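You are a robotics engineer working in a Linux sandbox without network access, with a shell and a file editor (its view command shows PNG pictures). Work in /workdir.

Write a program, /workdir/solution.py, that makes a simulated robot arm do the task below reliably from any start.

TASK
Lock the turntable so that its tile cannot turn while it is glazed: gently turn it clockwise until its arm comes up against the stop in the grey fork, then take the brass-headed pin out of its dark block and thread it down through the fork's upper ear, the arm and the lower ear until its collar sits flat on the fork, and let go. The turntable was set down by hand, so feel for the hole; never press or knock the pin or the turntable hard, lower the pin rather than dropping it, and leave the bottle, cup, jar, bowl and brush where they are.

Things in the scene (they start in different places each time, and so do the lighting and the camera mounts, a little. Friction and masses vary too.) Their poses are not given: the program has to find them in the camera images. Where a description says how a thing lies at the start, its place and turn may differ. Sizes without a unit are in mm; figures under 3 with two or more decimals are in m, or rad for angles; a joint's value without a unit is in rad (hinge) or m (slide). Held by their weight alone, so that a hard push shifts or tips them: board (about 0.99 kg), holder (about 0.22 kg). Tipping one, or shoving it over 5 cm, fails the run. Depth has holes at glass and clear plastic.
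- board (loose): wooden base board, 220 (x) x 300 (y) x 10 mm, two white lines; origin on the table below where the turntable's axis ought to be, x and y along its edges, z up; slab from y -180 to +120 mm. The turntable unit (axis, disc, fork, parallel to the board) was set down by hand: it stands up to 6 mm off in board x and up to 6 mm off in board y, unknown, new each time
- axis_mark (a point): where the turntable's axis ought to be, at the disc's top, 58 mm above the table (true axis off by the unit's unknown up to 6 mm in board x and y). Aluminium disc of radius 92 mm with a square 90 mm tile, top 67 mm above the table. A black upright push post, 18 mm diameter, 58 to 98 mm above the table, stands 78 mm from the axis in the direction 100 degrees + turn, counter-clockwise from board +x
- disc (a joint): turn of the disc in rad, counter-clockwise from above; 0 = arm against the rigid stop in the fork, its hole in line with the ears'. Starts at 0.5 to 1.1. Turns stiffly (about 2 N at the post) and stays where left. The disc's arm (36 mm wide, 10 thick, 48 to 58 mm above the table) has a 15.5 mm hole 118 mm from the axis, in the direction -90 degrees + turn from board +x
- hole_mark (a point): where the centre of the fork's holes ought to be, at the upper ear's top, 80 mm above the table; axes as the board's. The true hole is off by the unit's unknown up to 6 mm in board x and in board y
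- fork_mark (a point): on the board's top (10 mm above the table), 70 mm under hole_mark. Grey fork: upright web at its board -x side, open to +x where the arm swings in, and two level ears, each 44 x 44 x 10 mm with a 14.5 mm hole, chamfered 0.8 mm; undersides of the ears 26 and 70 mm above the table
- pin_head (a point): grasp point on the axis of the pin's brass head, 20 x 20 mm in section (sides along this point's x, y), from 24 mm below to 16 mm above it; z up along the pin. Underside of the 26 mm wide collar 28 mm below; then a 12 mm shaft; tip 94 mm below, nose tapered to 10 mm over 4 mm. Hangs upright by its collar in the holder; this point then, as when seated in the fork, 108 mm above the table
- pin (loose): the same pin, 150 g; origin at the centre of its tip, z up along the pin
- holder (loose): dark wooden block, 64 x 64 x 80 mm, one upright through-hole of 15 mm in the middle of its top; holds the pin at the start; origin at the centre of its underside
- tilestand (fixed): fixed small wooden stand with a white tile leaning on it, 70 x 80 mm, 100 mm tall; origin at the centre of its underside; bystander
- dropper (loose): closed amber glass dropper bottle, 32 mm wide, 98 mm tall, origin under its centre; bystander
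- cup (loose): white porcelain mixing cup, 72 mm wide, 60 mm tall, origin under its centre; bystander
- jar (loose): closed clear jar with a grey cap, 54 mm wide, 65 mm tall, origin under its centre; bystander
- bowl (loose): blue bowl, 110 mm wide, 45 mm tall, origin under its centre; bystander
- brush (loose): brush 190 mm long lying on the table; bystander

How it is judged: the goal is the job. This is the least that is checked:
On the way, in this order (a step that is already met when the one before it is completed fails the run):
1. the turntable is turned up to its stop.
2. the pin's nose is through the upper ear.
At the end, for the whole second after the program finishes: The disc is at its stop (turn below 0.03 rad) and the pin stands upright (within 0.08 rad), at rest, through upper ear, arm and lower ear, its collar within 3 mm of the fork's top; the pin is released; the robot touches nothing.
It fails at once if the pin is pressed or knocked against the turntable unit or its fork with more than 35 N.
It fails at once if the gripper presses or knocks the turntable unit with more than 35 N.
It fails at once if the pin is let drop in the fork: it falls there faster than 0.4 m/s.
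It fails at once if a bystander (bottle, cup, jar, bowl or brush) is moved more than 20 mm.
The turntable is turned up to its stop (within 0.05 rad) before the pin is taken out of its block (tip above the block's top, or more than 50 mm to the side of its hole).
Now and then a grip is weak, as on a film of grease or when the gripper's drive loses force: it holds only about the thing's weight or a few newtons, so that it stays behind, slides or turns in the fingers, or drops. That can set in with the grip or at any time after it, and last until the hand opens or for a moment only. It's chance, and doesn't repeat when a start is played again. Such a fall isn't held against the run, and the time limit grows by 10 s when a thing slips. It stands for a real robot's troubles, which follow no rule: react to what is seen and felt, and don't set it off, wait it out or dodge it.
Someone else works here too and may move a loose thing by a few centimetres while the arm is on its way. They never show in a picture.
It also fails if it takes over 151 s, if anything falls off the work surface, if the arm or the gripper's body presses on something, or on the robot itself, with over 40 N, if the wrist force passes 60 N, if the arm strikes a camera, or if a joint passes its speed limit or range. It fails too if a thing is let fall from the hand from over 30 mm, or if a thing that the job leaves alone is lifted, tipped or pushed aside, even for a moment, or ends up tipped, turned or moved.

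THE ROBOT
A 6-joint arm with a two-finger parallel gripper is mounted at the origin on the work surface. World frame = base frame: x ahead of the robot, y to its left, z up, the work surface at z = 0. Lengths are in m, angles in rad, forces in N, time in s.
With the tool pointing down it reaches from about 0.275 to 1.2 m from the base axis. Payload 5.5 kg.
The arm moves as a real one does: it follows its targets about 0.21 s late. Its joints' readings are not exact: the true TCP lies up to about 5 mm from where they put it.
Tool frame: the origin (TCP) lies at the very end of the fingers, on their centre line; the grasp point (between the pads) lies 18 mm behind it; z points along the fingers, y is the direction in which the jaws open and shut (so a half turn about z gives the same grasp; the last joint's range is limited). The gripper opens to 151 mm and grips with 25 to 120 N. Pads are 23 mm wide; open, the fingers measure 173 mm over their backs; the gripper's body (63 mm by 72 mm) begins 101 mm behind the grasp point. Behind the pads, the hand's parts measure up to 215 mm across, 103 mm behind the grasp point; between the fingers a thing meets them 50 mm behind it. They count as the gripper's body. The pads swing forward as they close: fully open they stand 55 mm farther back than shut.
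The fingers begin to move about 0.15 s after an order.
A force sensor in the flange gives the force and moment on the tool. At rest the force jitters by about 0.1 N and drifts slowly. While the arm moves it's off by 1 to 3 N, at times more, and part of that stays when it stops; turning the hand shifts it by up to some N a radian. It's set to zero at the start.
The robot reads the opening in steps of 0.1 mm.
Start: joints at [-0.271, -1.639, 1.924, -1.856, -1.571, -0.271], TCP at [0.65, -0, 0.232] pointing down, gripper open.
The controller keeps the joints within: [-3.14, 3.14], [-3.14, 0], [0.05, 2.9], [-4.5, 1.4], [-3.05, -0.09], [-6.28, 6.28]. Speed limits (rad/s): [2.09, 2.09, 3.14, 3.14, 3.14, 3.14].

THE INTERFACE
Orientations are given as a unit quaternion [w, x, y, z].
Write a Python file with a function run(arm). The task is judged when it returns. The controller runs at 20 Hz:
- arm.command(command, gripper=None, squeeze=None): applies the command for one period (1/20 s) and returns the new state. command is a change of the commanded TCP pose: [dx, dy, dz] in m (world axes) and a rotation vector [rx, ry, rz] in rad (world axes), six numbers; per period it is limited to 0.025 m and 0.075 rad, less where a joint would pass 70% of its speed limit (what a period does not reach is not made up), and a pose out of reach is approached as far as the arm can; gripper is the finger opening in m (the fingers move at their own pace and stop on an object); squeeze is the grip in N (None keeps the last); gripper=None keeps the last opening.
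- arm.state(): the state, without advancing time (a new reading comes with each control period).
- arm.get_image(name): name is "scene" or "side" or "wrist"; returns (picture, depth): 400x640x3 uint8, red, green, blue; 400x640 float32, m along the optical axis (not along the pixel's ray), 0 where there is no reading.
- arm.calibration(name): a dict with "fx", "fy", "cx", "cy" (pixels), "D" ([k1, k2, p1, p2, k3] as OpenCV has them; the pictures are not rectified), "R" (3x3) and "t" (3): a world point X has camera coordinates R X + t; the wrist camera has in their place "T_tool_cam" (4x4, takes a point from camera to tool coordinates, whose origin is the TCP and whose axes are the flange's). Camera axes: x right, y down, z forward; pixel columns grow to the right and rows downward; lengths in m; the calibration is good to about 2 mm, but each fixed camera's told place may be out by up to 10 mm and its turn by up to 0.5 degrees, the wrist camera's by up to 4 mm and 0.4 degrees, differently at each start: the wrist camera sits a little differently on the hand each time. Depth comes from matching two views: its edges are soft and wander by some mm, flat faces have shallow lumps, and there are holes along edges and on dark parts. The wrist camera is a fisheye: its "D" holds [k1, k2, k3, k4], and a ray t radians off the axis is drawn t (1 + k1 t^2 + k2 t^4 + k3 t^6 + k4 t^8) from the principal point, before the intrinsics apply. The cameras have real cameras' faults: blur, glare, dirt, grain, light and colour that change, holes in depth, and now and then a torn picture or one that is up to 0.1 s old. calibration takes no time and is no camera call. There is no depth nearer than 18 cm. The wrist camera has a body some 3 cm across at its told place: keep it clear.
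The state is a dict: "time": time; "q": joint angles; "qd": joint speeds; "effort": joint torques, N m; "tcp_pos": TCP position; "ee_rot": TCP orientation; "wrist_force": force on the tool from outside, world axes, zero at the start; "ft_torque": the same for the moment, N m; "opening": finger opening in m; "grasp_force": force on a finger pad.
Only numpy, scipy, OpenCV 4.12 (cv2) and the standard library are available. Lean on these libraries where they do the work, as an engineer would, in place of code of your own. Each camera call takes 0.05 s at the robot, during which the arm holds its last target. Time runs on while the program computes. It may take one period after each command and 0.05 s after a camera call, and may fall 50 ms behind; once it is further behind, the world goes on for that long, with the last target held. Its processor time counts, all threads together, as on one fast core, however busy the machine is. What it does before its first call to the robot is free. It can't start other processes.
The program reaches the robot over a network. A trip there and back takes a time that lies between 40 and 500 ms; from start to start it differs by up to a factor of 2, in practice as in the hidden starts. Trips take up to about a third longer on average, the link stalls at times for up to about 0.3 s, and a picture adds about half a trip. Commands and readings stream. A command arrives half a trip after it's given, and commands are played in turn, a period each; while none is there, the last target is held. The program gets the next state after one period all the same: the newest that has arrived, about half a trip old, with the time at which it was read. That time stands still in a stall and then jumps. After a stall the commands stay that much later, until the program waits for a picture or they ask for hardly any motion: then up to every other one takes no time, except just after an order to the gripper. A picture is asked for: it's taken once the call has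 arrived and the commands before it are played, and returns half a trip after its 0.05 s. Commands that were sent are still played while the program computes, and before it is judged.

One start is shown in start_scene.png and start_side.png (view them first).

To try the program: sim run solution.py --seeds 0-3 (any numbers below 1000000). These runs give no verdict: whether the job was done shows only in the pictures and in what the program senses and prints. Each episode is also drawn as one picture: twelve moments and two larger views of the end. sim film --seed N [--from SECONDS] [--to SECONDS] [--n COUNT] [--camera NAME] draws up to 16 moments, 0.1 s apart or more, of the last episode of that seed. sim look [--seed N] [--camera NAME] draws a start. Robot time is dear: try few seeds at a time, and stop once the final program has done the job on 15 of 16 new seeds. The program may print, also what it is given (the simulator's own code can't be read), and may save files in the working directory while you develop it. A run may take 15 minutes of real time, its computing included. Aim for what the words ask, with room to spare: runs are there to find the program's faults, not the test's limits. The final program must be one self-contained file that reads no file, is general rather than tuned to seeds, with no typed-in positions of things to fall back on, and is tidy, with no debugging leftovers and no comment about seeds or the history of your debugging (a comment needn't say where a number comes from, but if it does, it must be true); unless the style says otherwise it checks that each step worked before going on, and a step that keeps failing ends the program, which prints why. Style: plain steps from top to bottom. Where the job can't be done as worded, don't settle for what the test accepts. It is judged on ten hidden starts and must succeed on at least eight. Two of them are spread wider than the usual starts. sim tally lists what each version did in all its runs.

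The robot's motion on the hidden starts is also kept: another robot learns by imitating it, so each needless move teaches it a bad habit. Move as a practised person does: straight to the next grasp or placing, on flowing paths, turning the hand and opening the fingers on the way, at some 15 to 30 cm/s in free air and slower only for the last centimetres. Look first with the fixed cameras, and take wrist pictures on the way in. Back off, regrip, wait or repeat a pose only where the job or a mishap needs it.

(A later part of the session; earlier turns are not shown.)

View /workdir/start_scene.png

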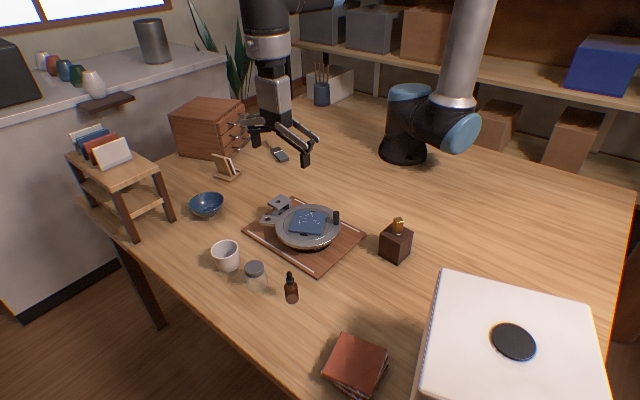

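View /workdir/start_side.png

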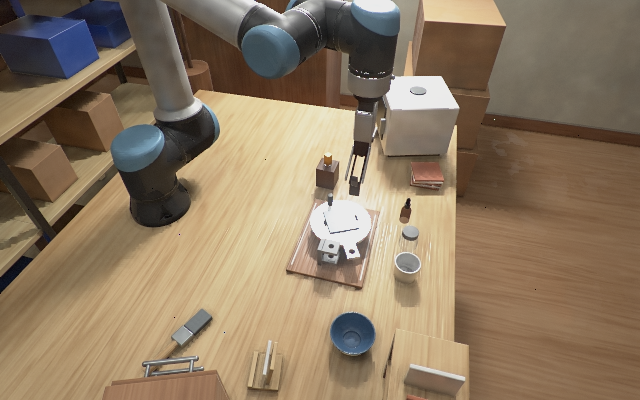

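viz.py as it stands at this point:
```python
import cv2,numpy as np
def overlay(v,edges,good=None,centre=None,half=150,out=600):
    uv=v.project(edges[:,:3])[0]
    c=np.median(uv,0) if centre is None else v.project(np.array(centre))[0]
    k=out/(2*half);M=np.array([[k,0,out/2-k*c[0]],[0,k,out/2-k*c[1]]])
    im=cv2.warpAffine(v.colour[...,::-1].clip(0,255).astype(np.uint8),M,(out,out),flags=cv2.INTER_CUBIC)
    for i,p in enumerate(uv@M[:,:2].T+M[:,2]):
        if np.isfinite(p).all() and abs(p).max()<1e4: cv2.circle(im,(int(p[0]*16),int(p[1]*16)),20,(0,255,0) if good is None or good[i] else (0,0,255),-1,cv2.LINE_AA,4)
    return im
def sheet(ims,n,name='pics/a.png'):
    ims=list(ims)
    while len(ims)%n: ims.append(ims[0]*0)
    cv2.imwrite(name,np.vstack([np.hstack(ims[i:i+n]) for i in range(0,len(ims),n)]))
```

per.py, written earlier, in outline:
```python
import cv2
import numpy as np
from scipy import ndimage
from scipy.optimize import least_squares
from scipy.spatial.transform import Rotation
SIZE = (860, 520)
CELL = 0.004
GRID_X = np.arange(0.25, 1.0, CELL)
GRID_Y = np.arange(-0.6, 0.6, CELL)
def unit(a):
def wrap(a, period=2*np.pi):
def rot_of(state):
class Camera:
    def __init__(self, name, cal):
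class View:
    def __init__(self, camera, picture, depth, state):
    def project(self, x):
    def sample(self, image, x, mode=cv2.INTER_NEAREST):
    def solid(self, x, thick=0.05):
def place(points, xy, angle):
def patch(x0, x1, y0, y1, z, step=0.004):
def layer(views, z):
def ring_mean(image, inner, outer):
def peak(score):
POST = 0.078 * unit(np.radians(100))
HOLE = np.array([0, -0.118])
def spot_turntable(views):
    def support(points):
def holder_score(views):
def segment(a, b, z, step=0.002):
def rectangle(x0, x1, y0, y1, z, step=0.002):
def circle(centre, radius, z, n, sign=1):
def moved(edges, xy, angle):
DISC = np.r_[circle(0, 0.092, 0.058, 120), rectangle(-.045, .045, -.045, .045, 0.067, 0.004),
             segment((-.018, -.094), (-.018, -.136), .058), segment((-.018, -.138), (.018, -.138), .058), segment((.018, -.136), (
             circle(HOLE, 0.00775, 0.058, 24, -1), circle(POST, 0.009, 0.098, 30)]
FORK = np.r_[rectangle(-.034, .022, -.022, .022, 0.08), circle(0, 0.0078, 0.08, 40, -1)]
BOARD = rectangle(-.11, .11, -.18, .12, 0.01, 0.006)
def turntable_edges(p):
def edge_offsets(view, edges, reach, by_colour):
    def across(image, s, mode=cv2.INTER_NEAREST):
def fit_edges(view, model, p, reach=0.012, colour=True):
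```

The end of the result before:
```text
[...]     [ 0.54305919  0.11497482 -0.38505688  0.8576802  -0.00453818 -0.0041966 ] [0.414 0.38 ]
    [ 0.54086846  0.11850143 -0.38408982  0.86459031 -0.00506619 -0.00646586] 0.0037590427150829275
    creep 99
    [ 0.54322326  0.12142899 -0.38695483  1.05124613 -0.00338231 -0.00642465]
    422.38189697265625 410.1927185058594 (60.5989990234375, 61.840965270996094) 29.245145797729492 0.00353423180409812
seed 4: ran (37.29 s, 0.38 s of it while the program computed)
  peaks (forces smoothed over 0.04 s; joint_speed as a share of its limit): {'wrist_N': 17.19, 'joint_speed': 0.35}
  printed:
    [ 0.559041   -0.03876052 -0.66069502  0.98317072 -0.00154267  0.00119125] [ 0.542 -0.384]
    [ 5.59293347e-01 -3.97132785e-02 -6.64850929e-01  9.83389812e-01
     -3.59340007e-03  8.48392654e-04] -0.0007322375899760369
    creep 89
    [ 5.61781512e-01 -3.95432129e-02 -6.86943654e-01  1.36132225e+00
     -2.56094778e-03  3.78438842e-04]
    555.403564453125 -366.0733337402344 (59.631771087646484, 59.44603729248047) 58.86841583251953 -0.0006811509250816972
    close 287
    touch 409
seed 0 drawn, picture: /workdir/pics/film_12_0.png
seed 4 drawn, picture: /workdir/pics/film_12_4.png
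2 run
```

```bash
cd /workdir; cat > show.py <<'E'
import sys,pickle,glob,cv2,numpy as np
from viz import *
fs=sorted(glob.glob('data/%s_*'%sys.argv[1]));print(fs)
d=pickle.load(open(fs[int(sys.argv[2])],'rb'))
ims=[]
for n,c,z,s,b in d['ims']:
    if n!='wrist':continue
    ims.append(c[...,::-1])
sheet(ims[:12],3)
E
python3 show.py ex -1
```

View /workdir/pics/a.png

View /workdir/pics/film_12_0.png

```text
['data/ex_1799217470614589770.pkl', 'data/ex_1799217511733494794.pkl']
```

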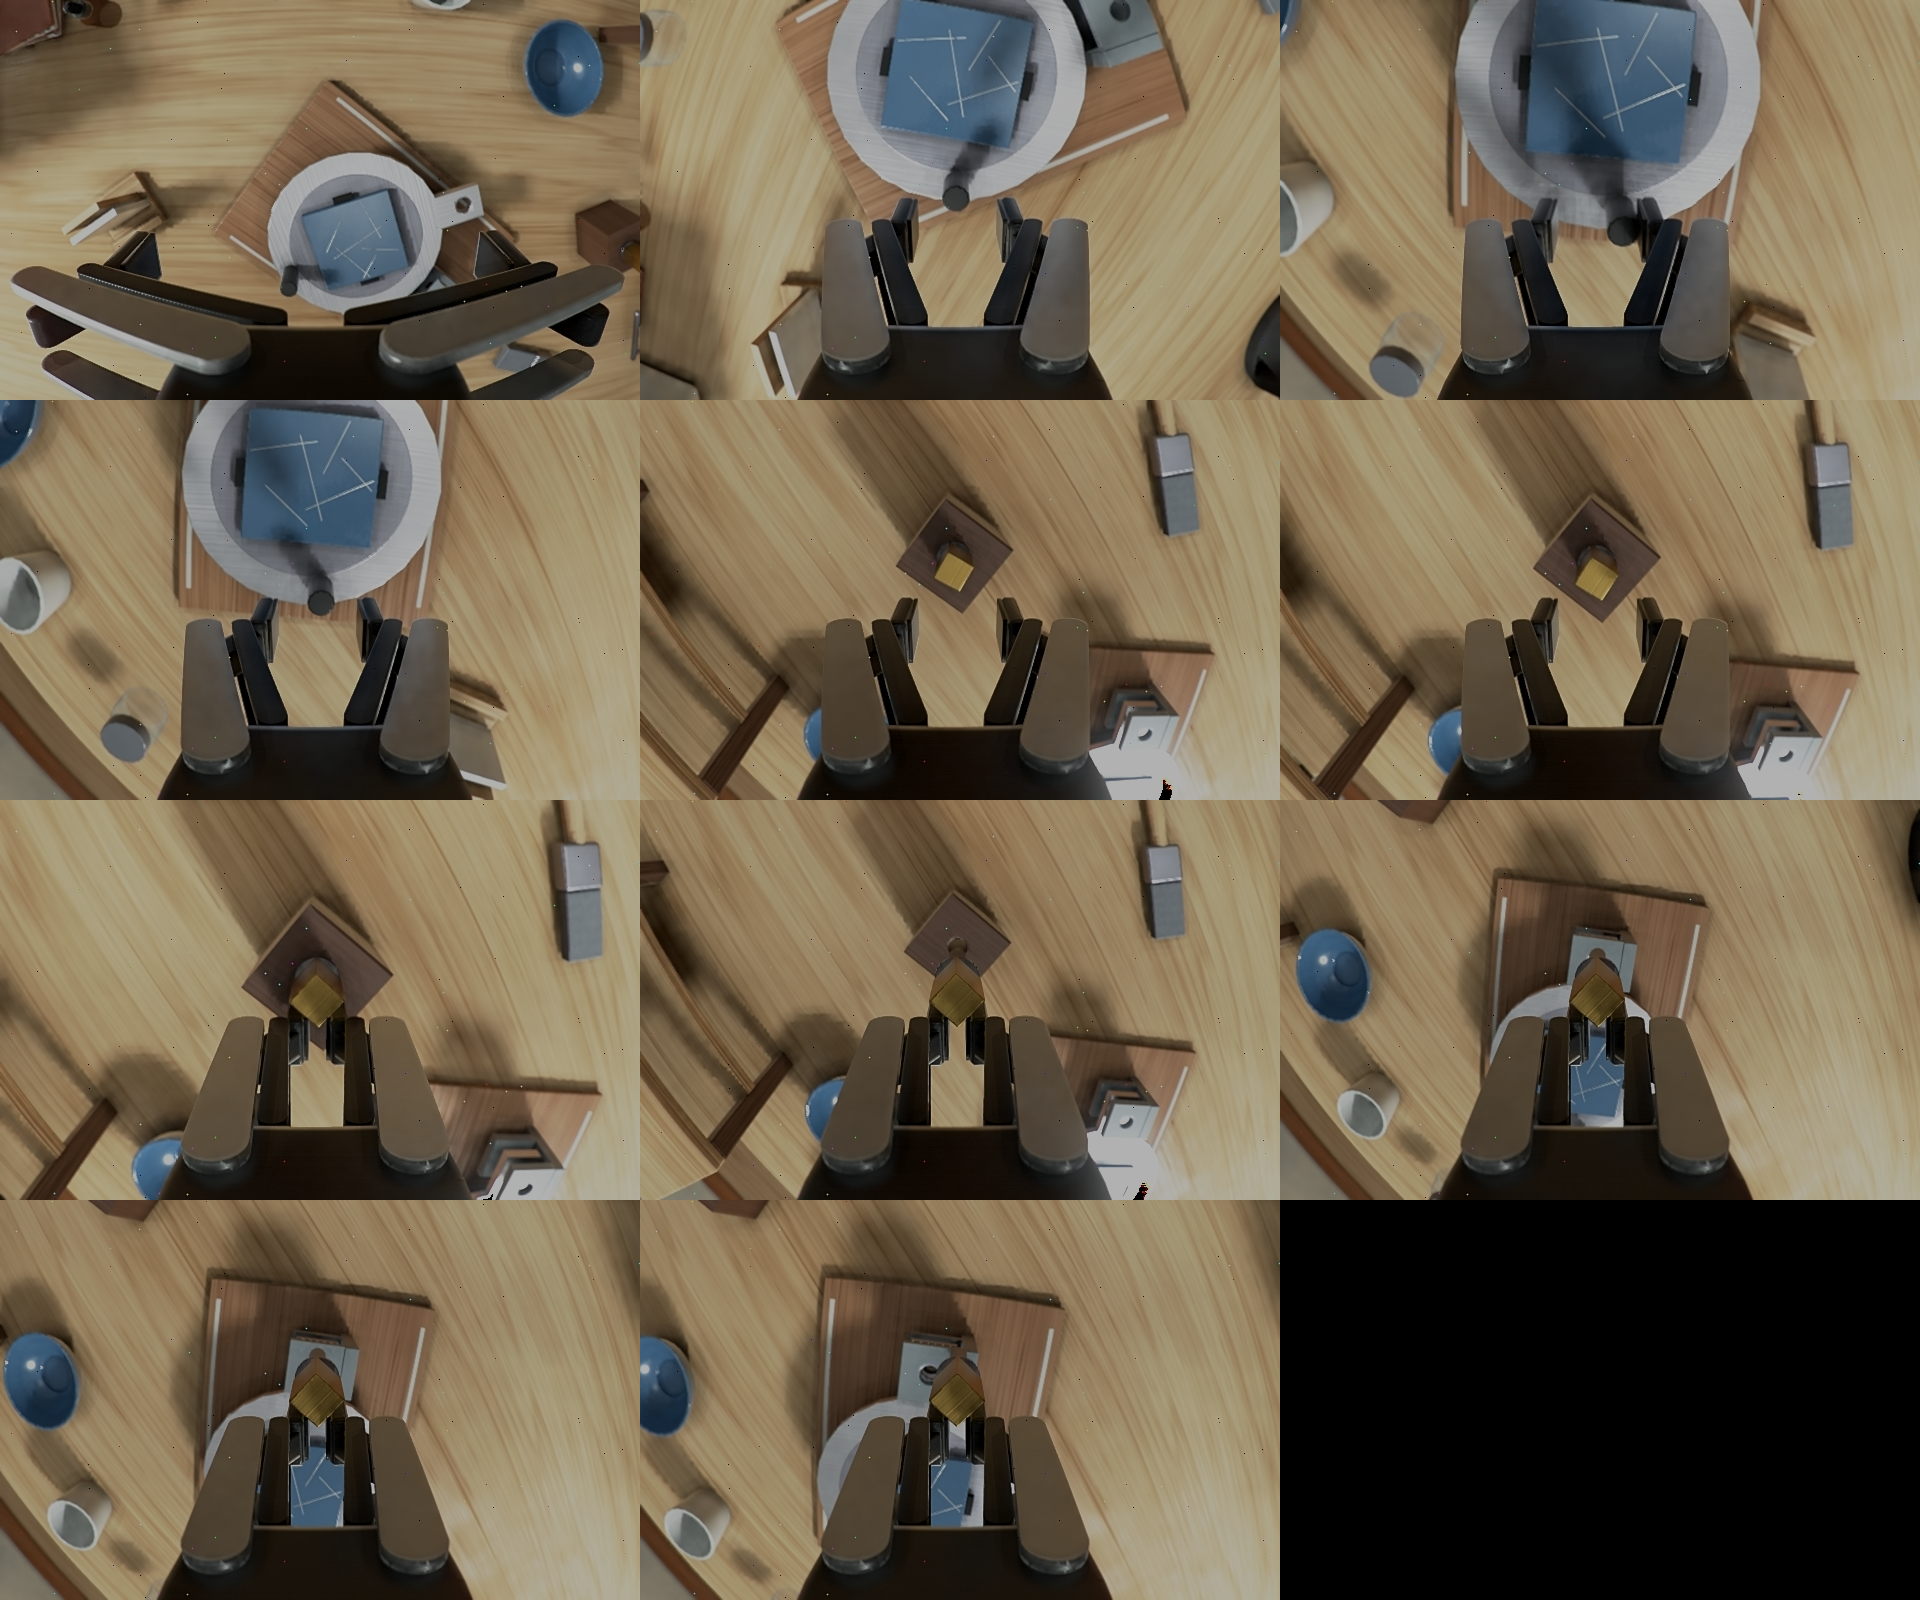

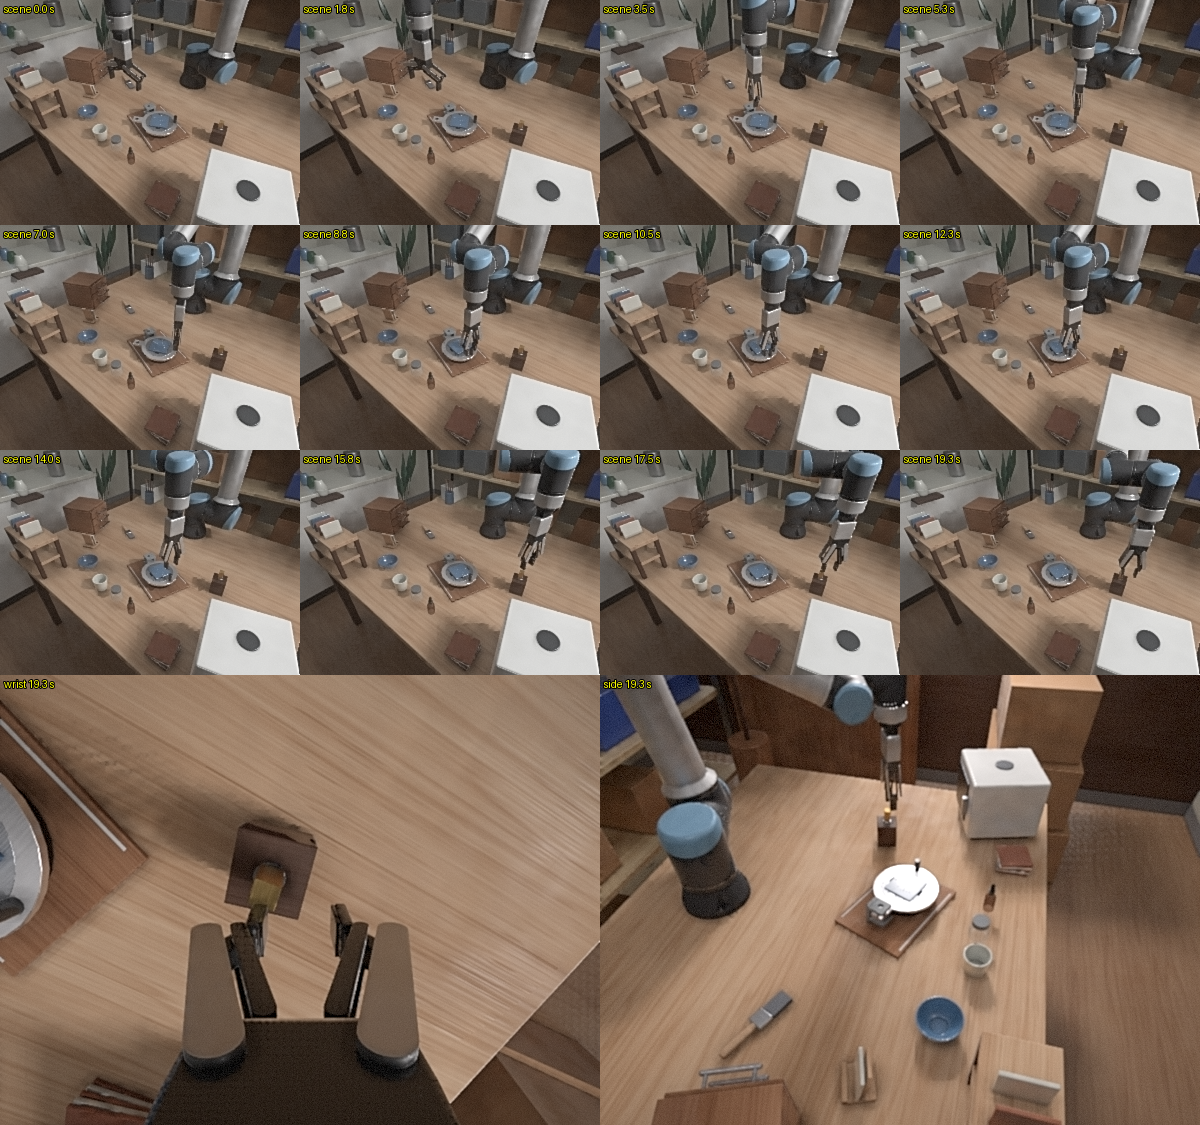

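```bash
cd /workdir; cat > v.py <<'E'
from per import *
from viz import *
import pickle,glob,time
np.set_printoptions(precision=2,suppress=True,linewidth=200)
fs=sorted(glob.glob('data/ex_*'))
for f,c in zip(fs,(99,89)):
    d=pickle.load(open(f,'rb'));L=d['log']
    for i in range(c-50,c+80,2):
        cmd,s=L[i];R=rot_of(s);print(i-c,round(s['time'],2),R.inv().apply(s['wrist_force']),R.inv().apply(s['tcp_pos']-cmd)*1000,R.inv().apply(s['ft_torque']),s['opening'],round(s['grasp_force'],1))
print()
for i in list(range(283,345,3))+list(range(400,len(L),3)):
    cmd,s=L[i];print(i,round(s['time'],2),s['wrist_force'],cmd[2]*1000,(s['tcp_pos']-cmd)*1000,s['ft_torque'],s['opening'],round(s['grasp_force'],1))
ims=[]
for k in (3,9,11,12):
    n,c,z,s,b=d['ims'][k]
    im=cv2.applyColorMap(np.clip((z-.17)/.2*255,0,255).astype(np.uint8),cv2.COLORMAP_TURBO);im[z==0]=0
    cr=lambda a:cv2.resize(a[110:290,230:410],None,fx=2.7,fy=2.7,interpolation=cv2.INTER_CUBIC)
    ims+=[cr(c[...,::-1]),cr(im)]
sheet(ims,4)
E
python3 v.py
```

View /workdir/pics/a.png

```text
-50 5.04 [ 6.43 -1.18  0.09] [ 0.5  -0.03 -5.11] [0.05 0.22 0.05] 0.043991999999999996 0.0
-48 5.14 [ 6.28 -1.49  0.22] [  1.21  -0.07 -12.61] [0.06 0.21 0.05] 0.043991999999999996 0.0
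-46 5.22 [ 6.4  -1.43 -0.07] [  2.07  -0.12 -21.62] [0.05 0.22 0.05] 0.043991999999999996 0.0
-44 5.35 [ 6.22 -1.75 -0.41] [  2.93  -0.17 -30.63] [0.05 0.21 0.05] 0.043991999999999996 0.0
-42 5.44 [ 6.44 -1.15 -0.71] [  3.64  -0.26 -37.71] [0.05 0.24 0.06] 0.043991999999999996 0.0
-40 5.54 [ 6.53 -1.64 -0.62] [  3.91  -0.36 -39.96] [0.06 0.23 0.06] 0.043991999999999996 0.0
-38 5.65 [ 5.78 -1.18 -0.97] [  3.49   0.2  -35.28] [0.06 0.22 0.05] 0.043991999999999996 0.0
-36 5.74 [ 6.84 -1.97 -1.4 ] [  2.89   3.79 -28.82] [0.08 0.21 0.05] 0.043991999999999996 0.0
-34 5.8 [ 6.25 -1.99 -0.21] [  2.45   8.62 -24.13] [0.07 0.19 0.05] 0.043991999999999996 0.0
-32 5.95 [ 6.99 -2.59 -0.12] [  1.25  12.32 -12.27] [0.07 0.21 0.05] 0.043991999999999996 0.0
-30 6.05 [ 5.84 -1.58  0.34] [ 0.56 13.19 -6.22] [0.05 0.19 0.05] 0.043991999999999996 0.0
-28 6.14 [ 5.76 -1.32  0.32] [-0.06 14.35 -2.94] [0.01 0.2  0.04] 0.043991999999999996 0.0
-26 6.22 [ 6.74 -0.51  0.33] [-0.77 15.69 -1.43] [0.   0.22 0.06] 0.043991999999999996 0.0
-24 6.31 [ 5.78 -0.69  0.34] [-1.75 16.96 -0.71] [0.04 0.19 0.05] 0.043991999999999996 0.0
-22 6.43 [ 5.88 -1.18  0.26] [-3.15 17.12 -0.26] [0.09 0.2  0.06] 0.043991999999999996 0.0
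-20 6.55 [ 6.03 -0.54  0.37] [-5.   19.33 -0.1 ] [0.05 0.19 0.05] 0.043991999999999996 0.0
-18 6.64 [ 6.17 -1.43 -0.04] [-7.11 22.96 -0.04] [0.04 0.18 0.05] 0.043991999999999996 0.0
-16 6.74 [ 5.92 -1.13 -0.01] [-9.08 26.24 -0.02] [0.02 0.18 0.05] 0.043991999999999996 0.0
-14 6.84 [ 6.2   1.06 -1.61] [-10.69  28.97   0.07] [-1.07 -0.02  0.06] 0.043991999999999996 1.3
-12 6.94 [ 4.21  1.13 -2.81] [-11.84  30.65   0.1 ] [-1.13 -0.65  0.11] 0.043991999999999996 1.4
-10 7.05 [ 4.43  1.34 -2.58] [-12.08  31.01   0.22] [-1.19 -0.99  0.13] 0.043991999999999996 1.5
-8 7.13 [ 3.    1.06 -2.4 ] [-12.31  31.39   0.24] [-1.18 -1.09  0.14] 0.043991999999999996 1.6
-6 7.23 [ 2.43 -0.38 -0.18] [-11.34  29.99   0.27] [-1.19 -1.2   0.15] 0.043991999999999996 1.6
-4 7.34 [ 4.95 -1.33 -0.49] [-9.5  27.02  0.29] [-1.18 -1.14  0.15] 0.043991999999999996 1.7
-2 7.44 [ 2.89 -0.41  0.59] [-7.43 23.23  0.3 ] [-1.14 -1.17  0.15] 0.043991999999999996 1.7
0 7.53 [ 3.72 -1.85 -0.2 ] [-5.52 19.21  0.23] [-1.08 -1.13  0.15] 0.043991999999999996 1.6
2 7.64 [ 5.26 -1.74  0.32] [-3.69 14.42  0.25] [-1.03 -1.02  0.14] 0.043991999999999996 1.6
4 7.73 [ 3.73 -2.03  0.12] [-2.61 11.11  0.24] [-0.98 -1.09  0.14] 0.043991999999999996 1.5
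6 7.83 [ 4.66 -3.   -0.23] [-1.76  8.04  0.24] [-0.91 -1.04  0.15] 0.043991999999999996 1.5
8 7.94 [ 5.11 -2.95  0.03] [-1.22  5.68  0.22] [-0.85 -0.9   0.13] 0.043991999999999996 1.4
10 8.05 [ 4.84 -3.76  0.79] [-0.98  4.5   0.22] [-0.77 -0.88  0.12] 0.043991999999999996 1.3
12 8.15 [ 5.59 -3.26  0.32] [-0.91  4.04  0.21] [-0.79 -0.9   0.13] 0.043991999999999996 1.3
14 8.22 [ 5.57 -3.3  -0.29] [-0.91  4.03  0.22] [-0.79 -0.88  0.13] 0.043991999999999996 1.3
16 8.34 [ 6.56 -3.3  -0.75] [-0.89  3.87  0.21] [-0.77 -0.71  0.13] 0.043991999999999996 1.3
18 8.45 [ 5.93 -3.3  -0.15] [-0.89  3.84  0.21] [-0.76 -0.77  0.13] 0.043991999999999996 1.3
20 8.54 [ 5.63 -4.12  0.42] [-0.9   3.89  0.2 ] [-0.75 -0.79  0.13] 0.043991999999999996 1.3
22 8.65 [ 6.57 -3.95  0.75] [-0.89  3.86  0.2 ] [-0.77 -0.84  0.14] 0.043991999999999996 1.3
24 8.74 [ 5.67 -4.22  0.29] [-0.9  3.9  0.2] [-0.76 -0.86  0.12] 0.043991999999999996 1.3
26 8.84 [ 5.46 -3.83  0.6 ] [-0.9  3.9  0.2] [-0.76 -0.87  0.14] 0.043991999999999996 1.3
28 8.94 [ 5.95 -3.65  0.47] [-0.9   3.91  0.19] [-0.77 -0.89  0.14] 0.043991999999999996 1.3
30 9.04 [ 6.76 -3.69  0.21] [-0.91  3.94  0.19] [-0.76 -0.69  0.13] 0.043991999999999996 1.3
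32 9.08 [ 6.58 -3.24  0.17] [-0.98  4.3   0.19] [-0.78 -0.83  0.14] 0.043991999999999996 1.3
34 9.2 [ 6.18 -4.27  0.37] [-0.97  4.23  0.19] [-0.76 -0.88  0.13] 0.043991999999999996 1.3
36 9.32 [ 5.57 -4.46  0.08] [-0.93  4.09  0.19] [-0.75 -0.84  0.14] 0.043991999999999996 1.3
38 9.43 [ 5.67 -4.19  0.25] [-0.92  4.05  0.19] [-0.76 -0.86  0.14] 0.043991999999999996 1.3
40 9.53 [ 5.77 -5.    0.94] [-0.93  4.04  0.18] [-0.74 -0.88  0.14] 0.043991999999999996 1.3
42 9.65 [ 6.78 -4.76  0.13] [-0.9   3.94  0.18] [-0.75 -0.77  0.13] 0.043991999999999996 1.3
44 9.75 [ 6.64 -4.58  0.48] [-0.9   3.94  0.18] [-0.75 -0.82  0.14] 0.043991999999999996 1.3
46 9.85 [ 5.81 -4.96 -0.26] [-0.9   3.96  0.18] [-0.72 -0.86  0.13] 0.043991999999999996 1.3
48 9.93 [ 5.89 -4.87 -0.05] [-0.94  4.12  0.17] [-0.74 -0.84  0.13] 0.043991999999999996 1.3
50 10.05 [ 5.67 -4.09  0.45] [-0.92  3.98  0.17] [-0.77 -0.76  0.13] 0.043991999999999996 1.3
52 10.14 [ 5.15 -4.82  0.39] [-0.92  4.03  0.17] [-0.72 -0.79  0.12] 0.043991999999999996 1.3
54 10.22 [ 6.15 -4.49  0.5 ] [-0.89  3.88  0.17] [-0.73 -0.73  0.13] 0.043991999999999996 1.3
56 10.34 [ 6.02 -4.96  0.5 ] [-0.73  3.14  0.16] [-0.73 -0.85  0.13] 0.043991999999999996 1.3
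58 10.44 [ 5.15 -3.72 -0.14] [-0.61  2.54  0.16] [-1.12 -0.85  0.13] 0.043991999999999996 1.8
60 10.51 [ 5.78 -1.11 -2.3 ] [-0.53  2.35  0.24] [-2.28 -0.73  0.12] 0.043991999999999996 3.2
62 10.64 [ 7.57  4.   -6.93] [-0.36  2.01  0.38] [-4.55 -0.33  0.1 ] 0.044095999999999996 6.0
64 11.38 [ 8.09  6.03 -8.23] [-0.12  0.55  0.43] [-5.12  0.06  0.06] 0.044095999999999996 6.7
66 11.45 [ 7.9   6.07 -8.32] [-0.12 -3.85  0.42] [-5.12  0.05  0.06] 0.044095999999999996 6.7
68 11.57 [ 8.04  5.95 -8.37] [-0.12 -9.15  0.41] [-5.12  0.06  0.06] 0.044095999999999996 6.7
70 11.68 [ 8.28  5.91 -8.29] [ -0.12 -11.73   0.4 ] [-5.13  0.05  0.06] 0.044095999999999996 6.7
72 11.76 [ 7.88  5.92 -8.31] [ -0.12 -11.74   8.98] [-5.12  0.05  0.06] 0.044095999999999996 6.7
74 11.88 [ 7.8  -0.07 -3.9 ] [ -0.15 -11.38  26.56] [-2.81 -0.13  0.08] 0.044095999999999996 3.9
76 11.97 [ 8.51 -8.8   0.66] [ -0.05 -10.12  40.91] [0.37 0.28 0.05] 0.043991999999999996 0.0
78 12.07 [ 8.18 -8.37  0.52] [-0.01 -6.33 43.23] [0.27 0.28 0.05] 0.043991999999999996 0.0
-50 4.91 [-2.65 -2.39  0.  ] [-0.17  0.01 -8.37] [ 0.08 -0.09  0.04] 0.043991999999999996 0.0
-48 5.02 [-2.83 -2.34 -0.41] [ -0.34   0.03 -16.8 ] [ 0.07 -0.09  0.04] 0.043991999999999996 0.0
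-46 5.12 [-2.77 -2.42 -0.17] [ -0.53   0.04 -26.25] [ 0.07 -0.09  0.05] 0.043991999999999996 0.0
-44 5.2 [-2.82 -2.4  -0.39] [ -0.71   0.06 -35.35] [ 0.08 -0.09  0.04] 0.043991999999999996 0.0
-42 5.31 [-2.85 -2.43 -0.81] [ -0.8    0.01 -42.27] [ 0.07 -0.09  0.04] 0.043991999999999996 0.0
-40 5.36 [-3.85 -2.1  -0.55] [ -0.83  -0.02 -45.74] [ 0.07 -0.1   0.04] 0.043991999999999996 0.0
-38 5.52 [-3.45 -2.65  0.05] [ -0.64   0.46 -39.41] [ 0.07 -0.1   0.04] 0.043991999999999996 0.0
-36 5.59 [-3.79 -3.19 -0.6 ] [ -0.56   4.02 -34.06] [ 0.07 -0.11  0.04] 0.043991999999999996 0.0
-34 5.72 [-2.83 -2.2  -1.71] [ -0.37   8.79 -23.74] [ 0.07 -0.12  0.04] 0.043991999999999996 0.0
-32 5.82 [-2.7  -1.31 -0.85] [ -0.25  12.39 -15.39] [ 0.06 -0.1   0.04] 0.043991999999999996 0.0
-30 5.88 [-3.43 -1.08 -0.02] [ -0.23  13.21 -10.48] [ 0.05 -0.11  0.05] 0.043991999999999996 0.0
-28 6.0 [-3.11 -1.82  0.59] [-0.53 14.9  -4.44] [ 0.04 -0.12  0.05] 0.043991999999999996 0.0
-26 6.08 [-3.28 -1.95  0.16] [-1.16 17.34 -2.19] [ 0.02 -0.1   0.04] 0.043991999999999996 0.0
-24 6.2 [-3.66 -2.43 -0.27] [-2.22 18.77 -0.8 ] [ 0.03 -0.1   0.04] 0.043991999999999996 0.0
-22 6.32 [-3.   -1.13 -0.57] [-3.87 19.84 -0.32] [ 0.06 -0.1   0.03] 0.043991999999999996 0.0
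-20 6.42 [-2.62 -1.9  -0.18] [-6.21 22.78 -0.14] [ 0.07 -0.11  0.03] 0.043991999999999996 0.0
-18 6.52 [-3.67 -2.02 -0.32] [-8.99 26.8  -0.06] [ 0.04 -0.11  0.03] 0.043991999999999996 0.0
-16 6.61 [-3.28  0.48 -1.03] [-11.82  30.9   -0.02] [-0.9  -0.05  0.02] 0.043991999999999996 1.3
-14 6.7 [-3.82  0.8  -1.48] [-14.39  34.49   0.07] [-1.01 -0.49  0.06] 0.043991999999999996 1.3
-12 6.81 [-7.55  1.9  -1.26] [-15.94  36.39   0.1 ] [-1.13 -0.97  0.09] 0.043991999999999996 1.4
-10 6.92 [-7.82  0.93 -2.84] [-16.46  37.07   0.2 ] [-1.21 -1.25  0.11] 0.043991999999999996 1.5
-8 7.02 [-7.97  0.48 -1.83] [-16.22  36.86   0.23] [-1.24 -1.43  0.12] 0.043991999999999996 1.6
-6 7.11 [-8.19  2.07 -0.03] [-15.34  35.84   0.26] [-1.22 -1.38  0.12] 0.043991999999999996 1.6
-4 7.2 [-8.53  2.5  -0.53] [-13.59  33.56   0.28] [-1.25 -1.58  0.13] 0.043991999999999996 1.7
-2 7.32 [-8.64  0.7  -1.85] [-10.18  28.44   0.29] [-1.23 -1.53  0.12] 0.043991999999999996 1.6
0 7.42 [-9.86  2.4   0.21] [-7.12 22.87  0.28] [-1.24 -1.54  0.12] 0.043991999999999996 1.6
2 7.51 [-9.34  2.53 -0.87] [-4.98 18.22  0.2 ] [-1.2  -1.56  0.13] 0.043991999999999996 1.6
4 7.62 [-9.69  2.03 -0.68] [-3.01 12.74  0.21] [-1.11 -1.37  0.12] 0.043991999999999996 1.5
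6 7.72 [-9.56  1.91 -0.95] [-2.02  9.32  0.21] [-1.04 -1.41  0.13] 0.043991999999999996 1.4
8 7.8 [-9.52  1.06  0.52] [-1.46  7.03  0.2 ] [-0.95 -1.31  0.12] 0.043991999999999996 1.3
10 7.89 [-9.9   1.36  0.34] [-1.13  5.47  0.2 ] [-0.9  -1.19  0.11] 0.043991999999999996 1.2
12 7.96 [-10.03   3.11  -0.02] [-1.06  5.05  0.2 ] [-0.9  -1.15  0.1 ] 0.043991999999999996 1.2
14 8.12 [-8.84  2.29  0.59] [-0.89  4.12  0.2 ] [-0.89 -1.09  0.1 ] 0.043991999999999996 1.2
16 8.22 [-9.57  2.51  0.26] [-0.87  4.    0.19] [-0.9  -1.13  0.1 ] 0.043991999999999996 1.2
18 8.29 [-9.48  2.56 -0.19] [-0.9   4.11  0.19] [-0.9  -1.14  0.1 ] 0.043991999999999996 1.2
20 8.4 [-9.51  2.92  0.31] [-0.9   4.04  0.19] [-0.91 -1.18  0.11] 0.043991999999999996 1.2
22 8.51 [-9.22  3.04  0.57] [-0.89  3.99  0.19] [-0.89 -1.1   0.1 ] 0.043991999999999996 1.2
24 8.6 [-8.65  2.43  0.8 ] [-0.89  4.02  0.19] [-0.9  -1.15  0.1 ] 0.043991999999999996 1.2
26 8.72 [-9.1   2.75  0.36] [-0.87  3.93  0.19] [-0.9  -1.12  0.11] 0.043991999999999996 1.2
28 8.82 [-8.73  2.45  0.36] [-0.87  3.93  0.19] [-0.91 -1.15  0.1 ] 0.043991999999999996 1.2
30 8.92 [-9.11  2.52  0.  ] [-0.87  3.92  0.18] [-0.9  -1.13  0.1 ] 0.043991999999999996 1.2
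32 9.0 [-9.07  2.22  0.53] [-0.89  4.02  0.18] [-0.9  -1.17  0.1 ] 0.043991999999999996 1.2
34 9.09 [-8.75  2.35 -0.36] [-0.89  4.07  0.18] [-0.9  -1.13  0.1 ] 0.043991999999999996 1.2
36 9.19 [-9.16  3.22 -0.25] [-0.9   4.07  0.18] [-0.92 -1.18  0.1 ] 0.043991999999999996 1.2
38 9.26 [-9.09  2.54 -0.32] [-0.94  4.28  0.18] [-0.91 -1.12  0.1 ] 0.043991999999999996 1.2
40 9.41 [-9.6   3.17 -0.19] [-0.89  4.    0.18] [-0.93 -1.18  0.11] 0.043991999999999996 1.2
42 9.53 [-9.08  2.39 -0.32] [-0.86  3.92  0.18] [-0.91 -1.15  0.1 ] 0.043991999999999996 1.2
44 9.62 [-8.54  5.36 -2.1 ] [-0.87  4.1   0.23] [-2.08 -1.07  0.09] 0.043991999999999996 2.6
46 9.72 [-8.23 10.44 -5.83] [-0.84  4.43  0.35] [-4.06 -0.76  0.06] 0.043991999999999996 5.1
48 9.82 [-7.18 13.96 -9.7 ] [-0.83  4.81  0.45] [-5.76 -0.46  0.03] 0.044095999999999996 7.3
50 9.91 [-6.61 12.88 -8.13] [-0.8   4.83  0.42] [-4.9  -0.28  0.03] 0.044095999999999996 6.1
52 10.02 [-6.24 12.85 -7.87] [-0.75  4.78  0.42] [-4.97 -0.1   0.  ] 0.044095999999999996 6.2
54 10.12 [-6.18 13.14 -7.9 ] [-0.65  4.49  0.42] [-4.96  0.02 -0.  ] 0.044095999999999996 6.2
56 10.21 [-6.84 13.06 -8.63] [-0.51  3.94  0.43] [-4.96  0.11 -0.  ] 0.044095999999999996 6.2
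58 10.31 [-5.54 12.95 -8.38] [-0.37  3.34  0.42] [-4.95  0.2  -0.02] 0.044095999999999996 6.2
60 10.39 [-5.37 13.14 -8.04] [-0.27  2.86  0.42] [-4.95  0.27 -0.02] 0.044095999999999996 6.2
62 10.47 [-5.   13.16 -8.76] [-0.18  2.45  0.43] [-4.95  0.3  -0.02] 0.044095999999999996 6.2
64 11.23 [-5.45 13.39 -8.33] [0.06 0.44 0.42] [-4.96  0.39 -0.02] 0.044095999999999996 6.2
66 11.38 [-5.44 13.65 -8.34] [ 0.07 -3.95  0.41] [-4.96  0.39 -0.03] 0.044095999999999996 6.2
68 11.47 [-5.51 13.62 -8.43] [ 0.07 -9.26  0.4 ] [-4.97  0.39 -0.03] 0.044095999999999996 6.2
70 11.59 [-5.37 13.77 -8.47] [  0.07 -11.84   0.39] [-4.97  0.39 -0.03] 0.044095999999999996 6.2
72 11.69 [-5.44 13.07 -7.98] [  0.06 -11.82   7.85] [-4.78  0.37 -0.01] 0.044095999999999996 6.0
74 11.78 [-6.13  6.48 -3.37] [  0.03 -11.44  24.18] [-2.32  0.14  0.01] 0.043991999999999996 2.9
76 11.88 [-6.31  0.93 -0.78] [-0.   -9.91 40.3 ] [ 0.04 -0.21  0.04] 0.043991999999999996 0.0
78 11.97 [-7.7  -0.43  0.  ] [-0.01 -6.82 47.72] [-0.01 -0.22  0.04] 0.043991999999999996 0.0

283 19.77 [2.36 6.31 0.7 ] 91.3188490749183 [ 0.12 -0.13 35.16] [ 0.19 -0.08 -0.04] 0.043991999999999996 0.0
286 19.9 [3.85 5.95 1.04] 91.3188490749183 [ 0.11 -0.12 24.65] [ 0.21 -0.09 -0.04] 0.043991999999999996 0.0
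289 20.1 [ 3.46  5.99 -0.14] 91.3188490749183 [-0.01 -0.    8.99] [ 0.18 -0.08 -0.05] 0.043991999999999996 0.0
292 20.2 [3.52 5.61 0.59] 91.3188490749183 [-0.08  0.07  4.17] [ 0.17 -0.08 -0.04] 0.043991999999999996 0.0
295 20.42 [3.58 6.11 0.23] 91.3188490749183 [-0.03  0.03  0.64] [ 0.19 -0.1  -0.05] 0.043991999999999996 0.0
298 20.54 [3.52 6.01 0.4 ] 91.3188490749183 [-0.02  0.01  0.21] [ 0.19 -0.11 -0.04] 0.036295999999999995 0.0
301 20.72 [ 1.93  9.55 15.75] 91.3188490749183 [ 0.13 -0.07  0.19] [ 1.5   0.39 -0.05] 0.009151999999999999 28.5
304 20.84 [3.87 7.35 4.98] 91.3188490749183 [ 0.3  -0.17  0.39] [ 0.66 -0.28 -0.05] 0.008839999999999999 28.8
307 21.62 [3.6  7.6  5.18] 92.40278483623095 [ 0.31 -0.17 -0.7 ] [ 0.69 -0.25 -0.05] 0.008839999999999999 28.9
310 21.77 [3.61 7.55 5.13] 106.53819200926722 [  0.31  -0.17 -14.83] [ 0.68 -0.25 -0.05] 0.008839999999999999 28.9
313 21.88 [3.6  7.45 5.12] 131.42447224348604 [  0.31  -0.17 -39.72] [ 0.69 -0.25 -0.06] 0.008839999999999999 28.9
316 22.07 [ 3.62  5.98 -0.8 ] 159.8943768314323 [  0.16  -0.05 -68.03] [ 0.27 -0.27 -0.04] 0.008839999999999999 28.1
319 22.22 [ 4.64  7.04 -3.83] 184.7806570656511 [ -0.24   0.3  -88.43] [ 0.27 -0.24 -0.04] 0.008839999999999999 28.1
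322 22.36 [ 4.57  5.95 -3.43] 198.91606423868737 [ -0.15   0.18 -89.25] [ 0.26 -0.16 -0.04] 0.008839999999999999 28.1
325 22.49 [ 3.7   6.94 -1.8 ] 200.0 [  0.09  -0.07 -72.94] [ 0.24 -0.19 -0.04] 0.008839999999999999 28.1
328 22.68 [ 4.37  5.31 -2.41] 200.0 [  0.1   -0.11 -45.89] [ 0.21 -0.13 -0.05] 0.008839999999999999 28.1
331 22.82 [ 1.95  6.12 -0.72] 200.0 [  0.24  -0.26 -24.  ] [ 0.2  -0.12 -0.05] 0.008735999999999999 28.2
334 23.59 [ 2.9   5.66 -1.27] 200.18656348093893 [ 1.2  -4.3  -0.39] [ 0.19 -0.09 -0.04] 0.008735999999999999 28.2
337 23.71 [ 2.69  5.49 -1.37] 200.7036108423983 [  4.74 -16.46  -0.88] [ 0.19 -0.09 -0.04] 0.008735999999999999 28.2
340 23.9 [ 2.97  5.61 -1.63] 201.48717746234183 [ 10.1  -34.9   -1.66] [ 0.18 -0.1  -0.04] 0.008735999999999999 28.2
343 24.05 [ 3.51  5.61 -1.36] 202.47329871873336 [ 16.62 -57.34  -2.61] [ 0.12 -0.12 -0.04] 0.008735999999999999 28.2
400 28.18 [ 3.3   5.86 -1.11] 164.7202612743607 [ 15.34 -12.59  20.11] [ 0.18 -0.13 -0.05] 0.008735999999999999 28.2
403 28.34 [4.14 4.23 0.  ] 164.7202612743607 [ 13.4 -11.   17.5] [ 0.12 -0.22 -0.05] 0.008735999999999999 28.2
406 28.49 [ 2.86  5.46 -2.15] 164.7202612743607 [ 7.16 -5.88  9.35] [ 0.2  -0.09 -0.04] 0.008735999999999999 28.2
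409 28.65 [ 2.66  5.9  -0.88] 164.62026127436073 [ 2.07 -1.7   2.84] [ 0.26 -0.05 -0.04] 0.008735999999999999 28.2
412 28.78 [ 3.55  6.36 -1.73] 164.32026127436075 [ 0.59 -0.49  1.19] [ 0.22 -0.1  -0.05] 0.008735999999999999 28.2
415 28.94 [ 2.99  5.58 -1.05] 164.0202612743608 [ 0.07 -0.06  0.79] [ 0.2  -0.1  -0.04] 0.008735999999999999 28.2
418 29.09 [ 3.31  6.18 -1.36] 163.7202612743608 [-0.06  0.04  0.91] [ 0.21 -0.11 -0.05] 0.008735999999999999 28.2
421 29.21 [ 3.25  6.38 -1.47] 163.42026127436085 [-0.08  0.06  1.07] [ 0.21 -0.11 -0.04] 0.008735999999999999 28.2
424 29.34 [ 3.11  5.94 -1.7 ] 163.12026127436087 [-0.1   0.07  1.15] [ 0.2  -0.11 -0.04] 0.008735999999999999 28.2
427 29.51 [ 2.99  5.84 -1.72] 162.82026127436092 [-0.11  0.07  1.14] [ 0.2  -0.11 -0.04] 0.008735999999999999 28.2
430 29.7 [ 2.95  5.97 -1.71] 162.52026127436096 [-0.1   0.07  1.07] [ 0.19 -0.1  -0.04] 0.008735999999999999 28.2
433 29.83 [ 3.11  5.8  -1.95] 162.22026127436098 [-0.1   0.08  1.1 ] [ 0.19 -0.11 -0.04] 0.008735999999999999 28.2
436 29.99 [ 3.12  5.52 -1.69] 161.92026127436102 [-0.11  0.07  1.06] [ 0.18 -0.11 -0.04] 0.008735999999999999 28.2
439 30.15 [ 2.88  6.03 -1.63] 161.62026127436104 [-0.11  0.07  1.05] [ 0.19 -0.1  -0.04] 0.008735999999999999 28.2
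442 30.3 [ 3.28  6.14 -1.75] 161.3202612743611 [-0.1   0.07  1.05] [ 0.2  -0.11 -0.05] 0.008735999999999999 28.2
445 30.44 [ 3.58  6.1  -2.04] 161.0202612743611 [-0.11  0.08  1.07] [ 0.2  -0.12 -0.05] 0.008735999999999999 28.2
448 30.6 [ 3.35  6.53 -1.75] 160.72026127436115 [-0.1   0.07  1.06] [ 0.21 -0.1  -0.04] 0.008735999999999999 28.2
451 30.74 [ 3.27  6.78 -1.8 ] 160.4202612743612 [-0.1   0.07  1.07] [ 0.22 -0.12 -0.04] 0.008735999999999999 28.2
454 30.88 [ 3.31  6.64 -2.  ] 160.1202612743612 [-0.11  0.07  1.08] [ 0.22 -0.11 -0.04] 0.008735999999999999 28.2
457 31.02 [ 2.93  6.26 -2.27] 159.82026127436126 [-0.11  0.08  1.12] [ 0.2  -0.1  -0.04] 0.008735999999999999 28.2
460 31.2 [ 3.2   6.18 -1.91] 159.52026127436127 [-0.11  0.08  1.05] [ 0.21 -0.11 -0.04] 0.008735999999999999 28.2
463 31.35 [ 3.24  6.02 -1.91] 159.22026127436132 [-0.11  0.08  1.05] [ 0.21 -0.1  -0.04] 0.008735999999999999 28.2
466 31.48 [ 3.08  5.9  -1.78] 158.92026127436134 [-0.11  0.07  1.09] [ 0.2  -0.09 -0.04] 0.008735999999999999 28.2
469 31.64 [ 2.65  5.71 -1.6 ] 158.62026127436138 [-0.11  0.08  1.07] [ 0.19 -0.11 -0.04] 0.008735999999999999 28.2
472 31.78 [ 2.9   5.84 -1.88] 158.3202612743614 [-0.11  0.08  1.08] [ 0.19 -0.11 -0.04] 0.008735999999999999 28.2
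475 31.91 [ 2.83  5.48 -1.75] 158.02026127436145 [-0.11  0.08  1.15] [ 0.18 -0.1  -0.05] 0.008735999999999999 28.2
478 32.09 [ 2.59  5.62 -1.22] 157.7202612743615 [-0.11  0.08  1.06] [ 0.19 -0.09 -0.04] 0.008735999999999999 28.2
481 32.22 [ 2.57  5.47 -1.48] 157.4202612743615 [-0.11  0.07  1.1 ] [ 0.18 -0.09 -0.04] 0.008735999999999999 28.2
484 32.37 [ 2.59  5.67 -1.8 ] 157.12026127436155 [-0.11  0.08  1.13] [ 0.19 -0.09 -0.03] 0.008735999999999999 28.2
487 32.54 [ 2.6   5.76 -1.8 ] 156.82026127436157 [-0.11  0.08  1.03] [ 0.19 -0.09 -0.04] 0.008735999999999999 28.2
490 32.68 [2.59 6.18 0.11] 156.52026127436162 [-0.04  0.03  1.14] [ 0.31  0.04 -0.04] 0.008735999999999999 28.5
493 32.82 [1.94 6.66 2.63] 156.22026127436163 [ 0.06 -0.02  1.35] [ 0.46  0.2  -0.04] 0.008735999999999999 28.7
496 32.98 [1.64 7.14 5.37] 155.92026127436168 [ 0.19 -0.11  1.54] [ 0.63  0.41 -0.06] 0.008735999999999999 29.1
499 33.12 [1.16 7.16 8.09] 155.7202612743617 [ 0.31 -0.17  1.64] [ 0.79  0.6  -0.06] 0.008735999999999999 29.4
502 33.3 [ 1.07  7.93 11.65] 155.7202612743617 [ 0.46 -0.27  1.52] [ 1.01  0.85 -0.08] 0.008735999999999999 29.8
505 33.45 [ 0.73  8.59 14.07] 155.7202612743617 [ 0.6  -0.35  1.41] [ 1.2   1.05 -0.09] 0.008735999999999999 30.2
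508 33.59 [ 0.32  9.01 16.26] 155.7202612743617 [ 0.71 -0.43  1.32] [ 1.35  1.24 -0.1 ] 0.008735999999999999 30.5
511 33.72 [ 1.9   7.44 16.05] 155.7202612743617 [ 0.87 -0.55  1.31] [ 0.86  0.65 -0.08] 0.008527999999999999 28.2
514 33.84 [ 1.81  7.82 16.33] 155.7202612743617 [ 0.9  -0.57  1.29] [ 0.93  0.7  -0.08] 0.008527999999999999 28.2
517 33.84 [ 1.81  7.82 16.33] 155.7202612743617 [ 0.9  -0.57  1.29] [ 0.93  0.7  -0.08] 0.008527999999999999 28.2
520 34.85 [ 1.83  7.72 16.55] 157.70276856299142 [ 0.91 -0.59 -0.7 ] [ 0.93  0.72 -0.08] 0.008527999999999999 28.3
523 35.02 [ 1.68  7.82 16.61] 163.73775398573198 [ 0.91 -0.58 -6.73] [ 0.94  0.72 -0.08] 0.008527999999999999 28.3
526 35.16 [ 1.84  8.04 16.67] 165.72026127436172 [ 0.91 -0.58 -8.71] [ 0.93  0.72 -0.08] 0.008527999999999999 28.3
529 35.32 [ 1.98  7.36 13.94] 165.72026127436172 [ 0.86 -0.55 -8.62] [ 0.82  0.61 -0.08] 0.008424 28.0
532 35.4 [2.41 5.94 2.93] 165.72026127436172 [ 0.51 -0.33 -8.17] [ 0.29  0.09 -0.05] 0.00832 28.0
535 35.61 [ 3.69  5.64 -1.76] 165.72026127436172 [-0.08  0.06 -3.64] [ 0.18 -0.11 -0.04] 0.008216 28.1
```

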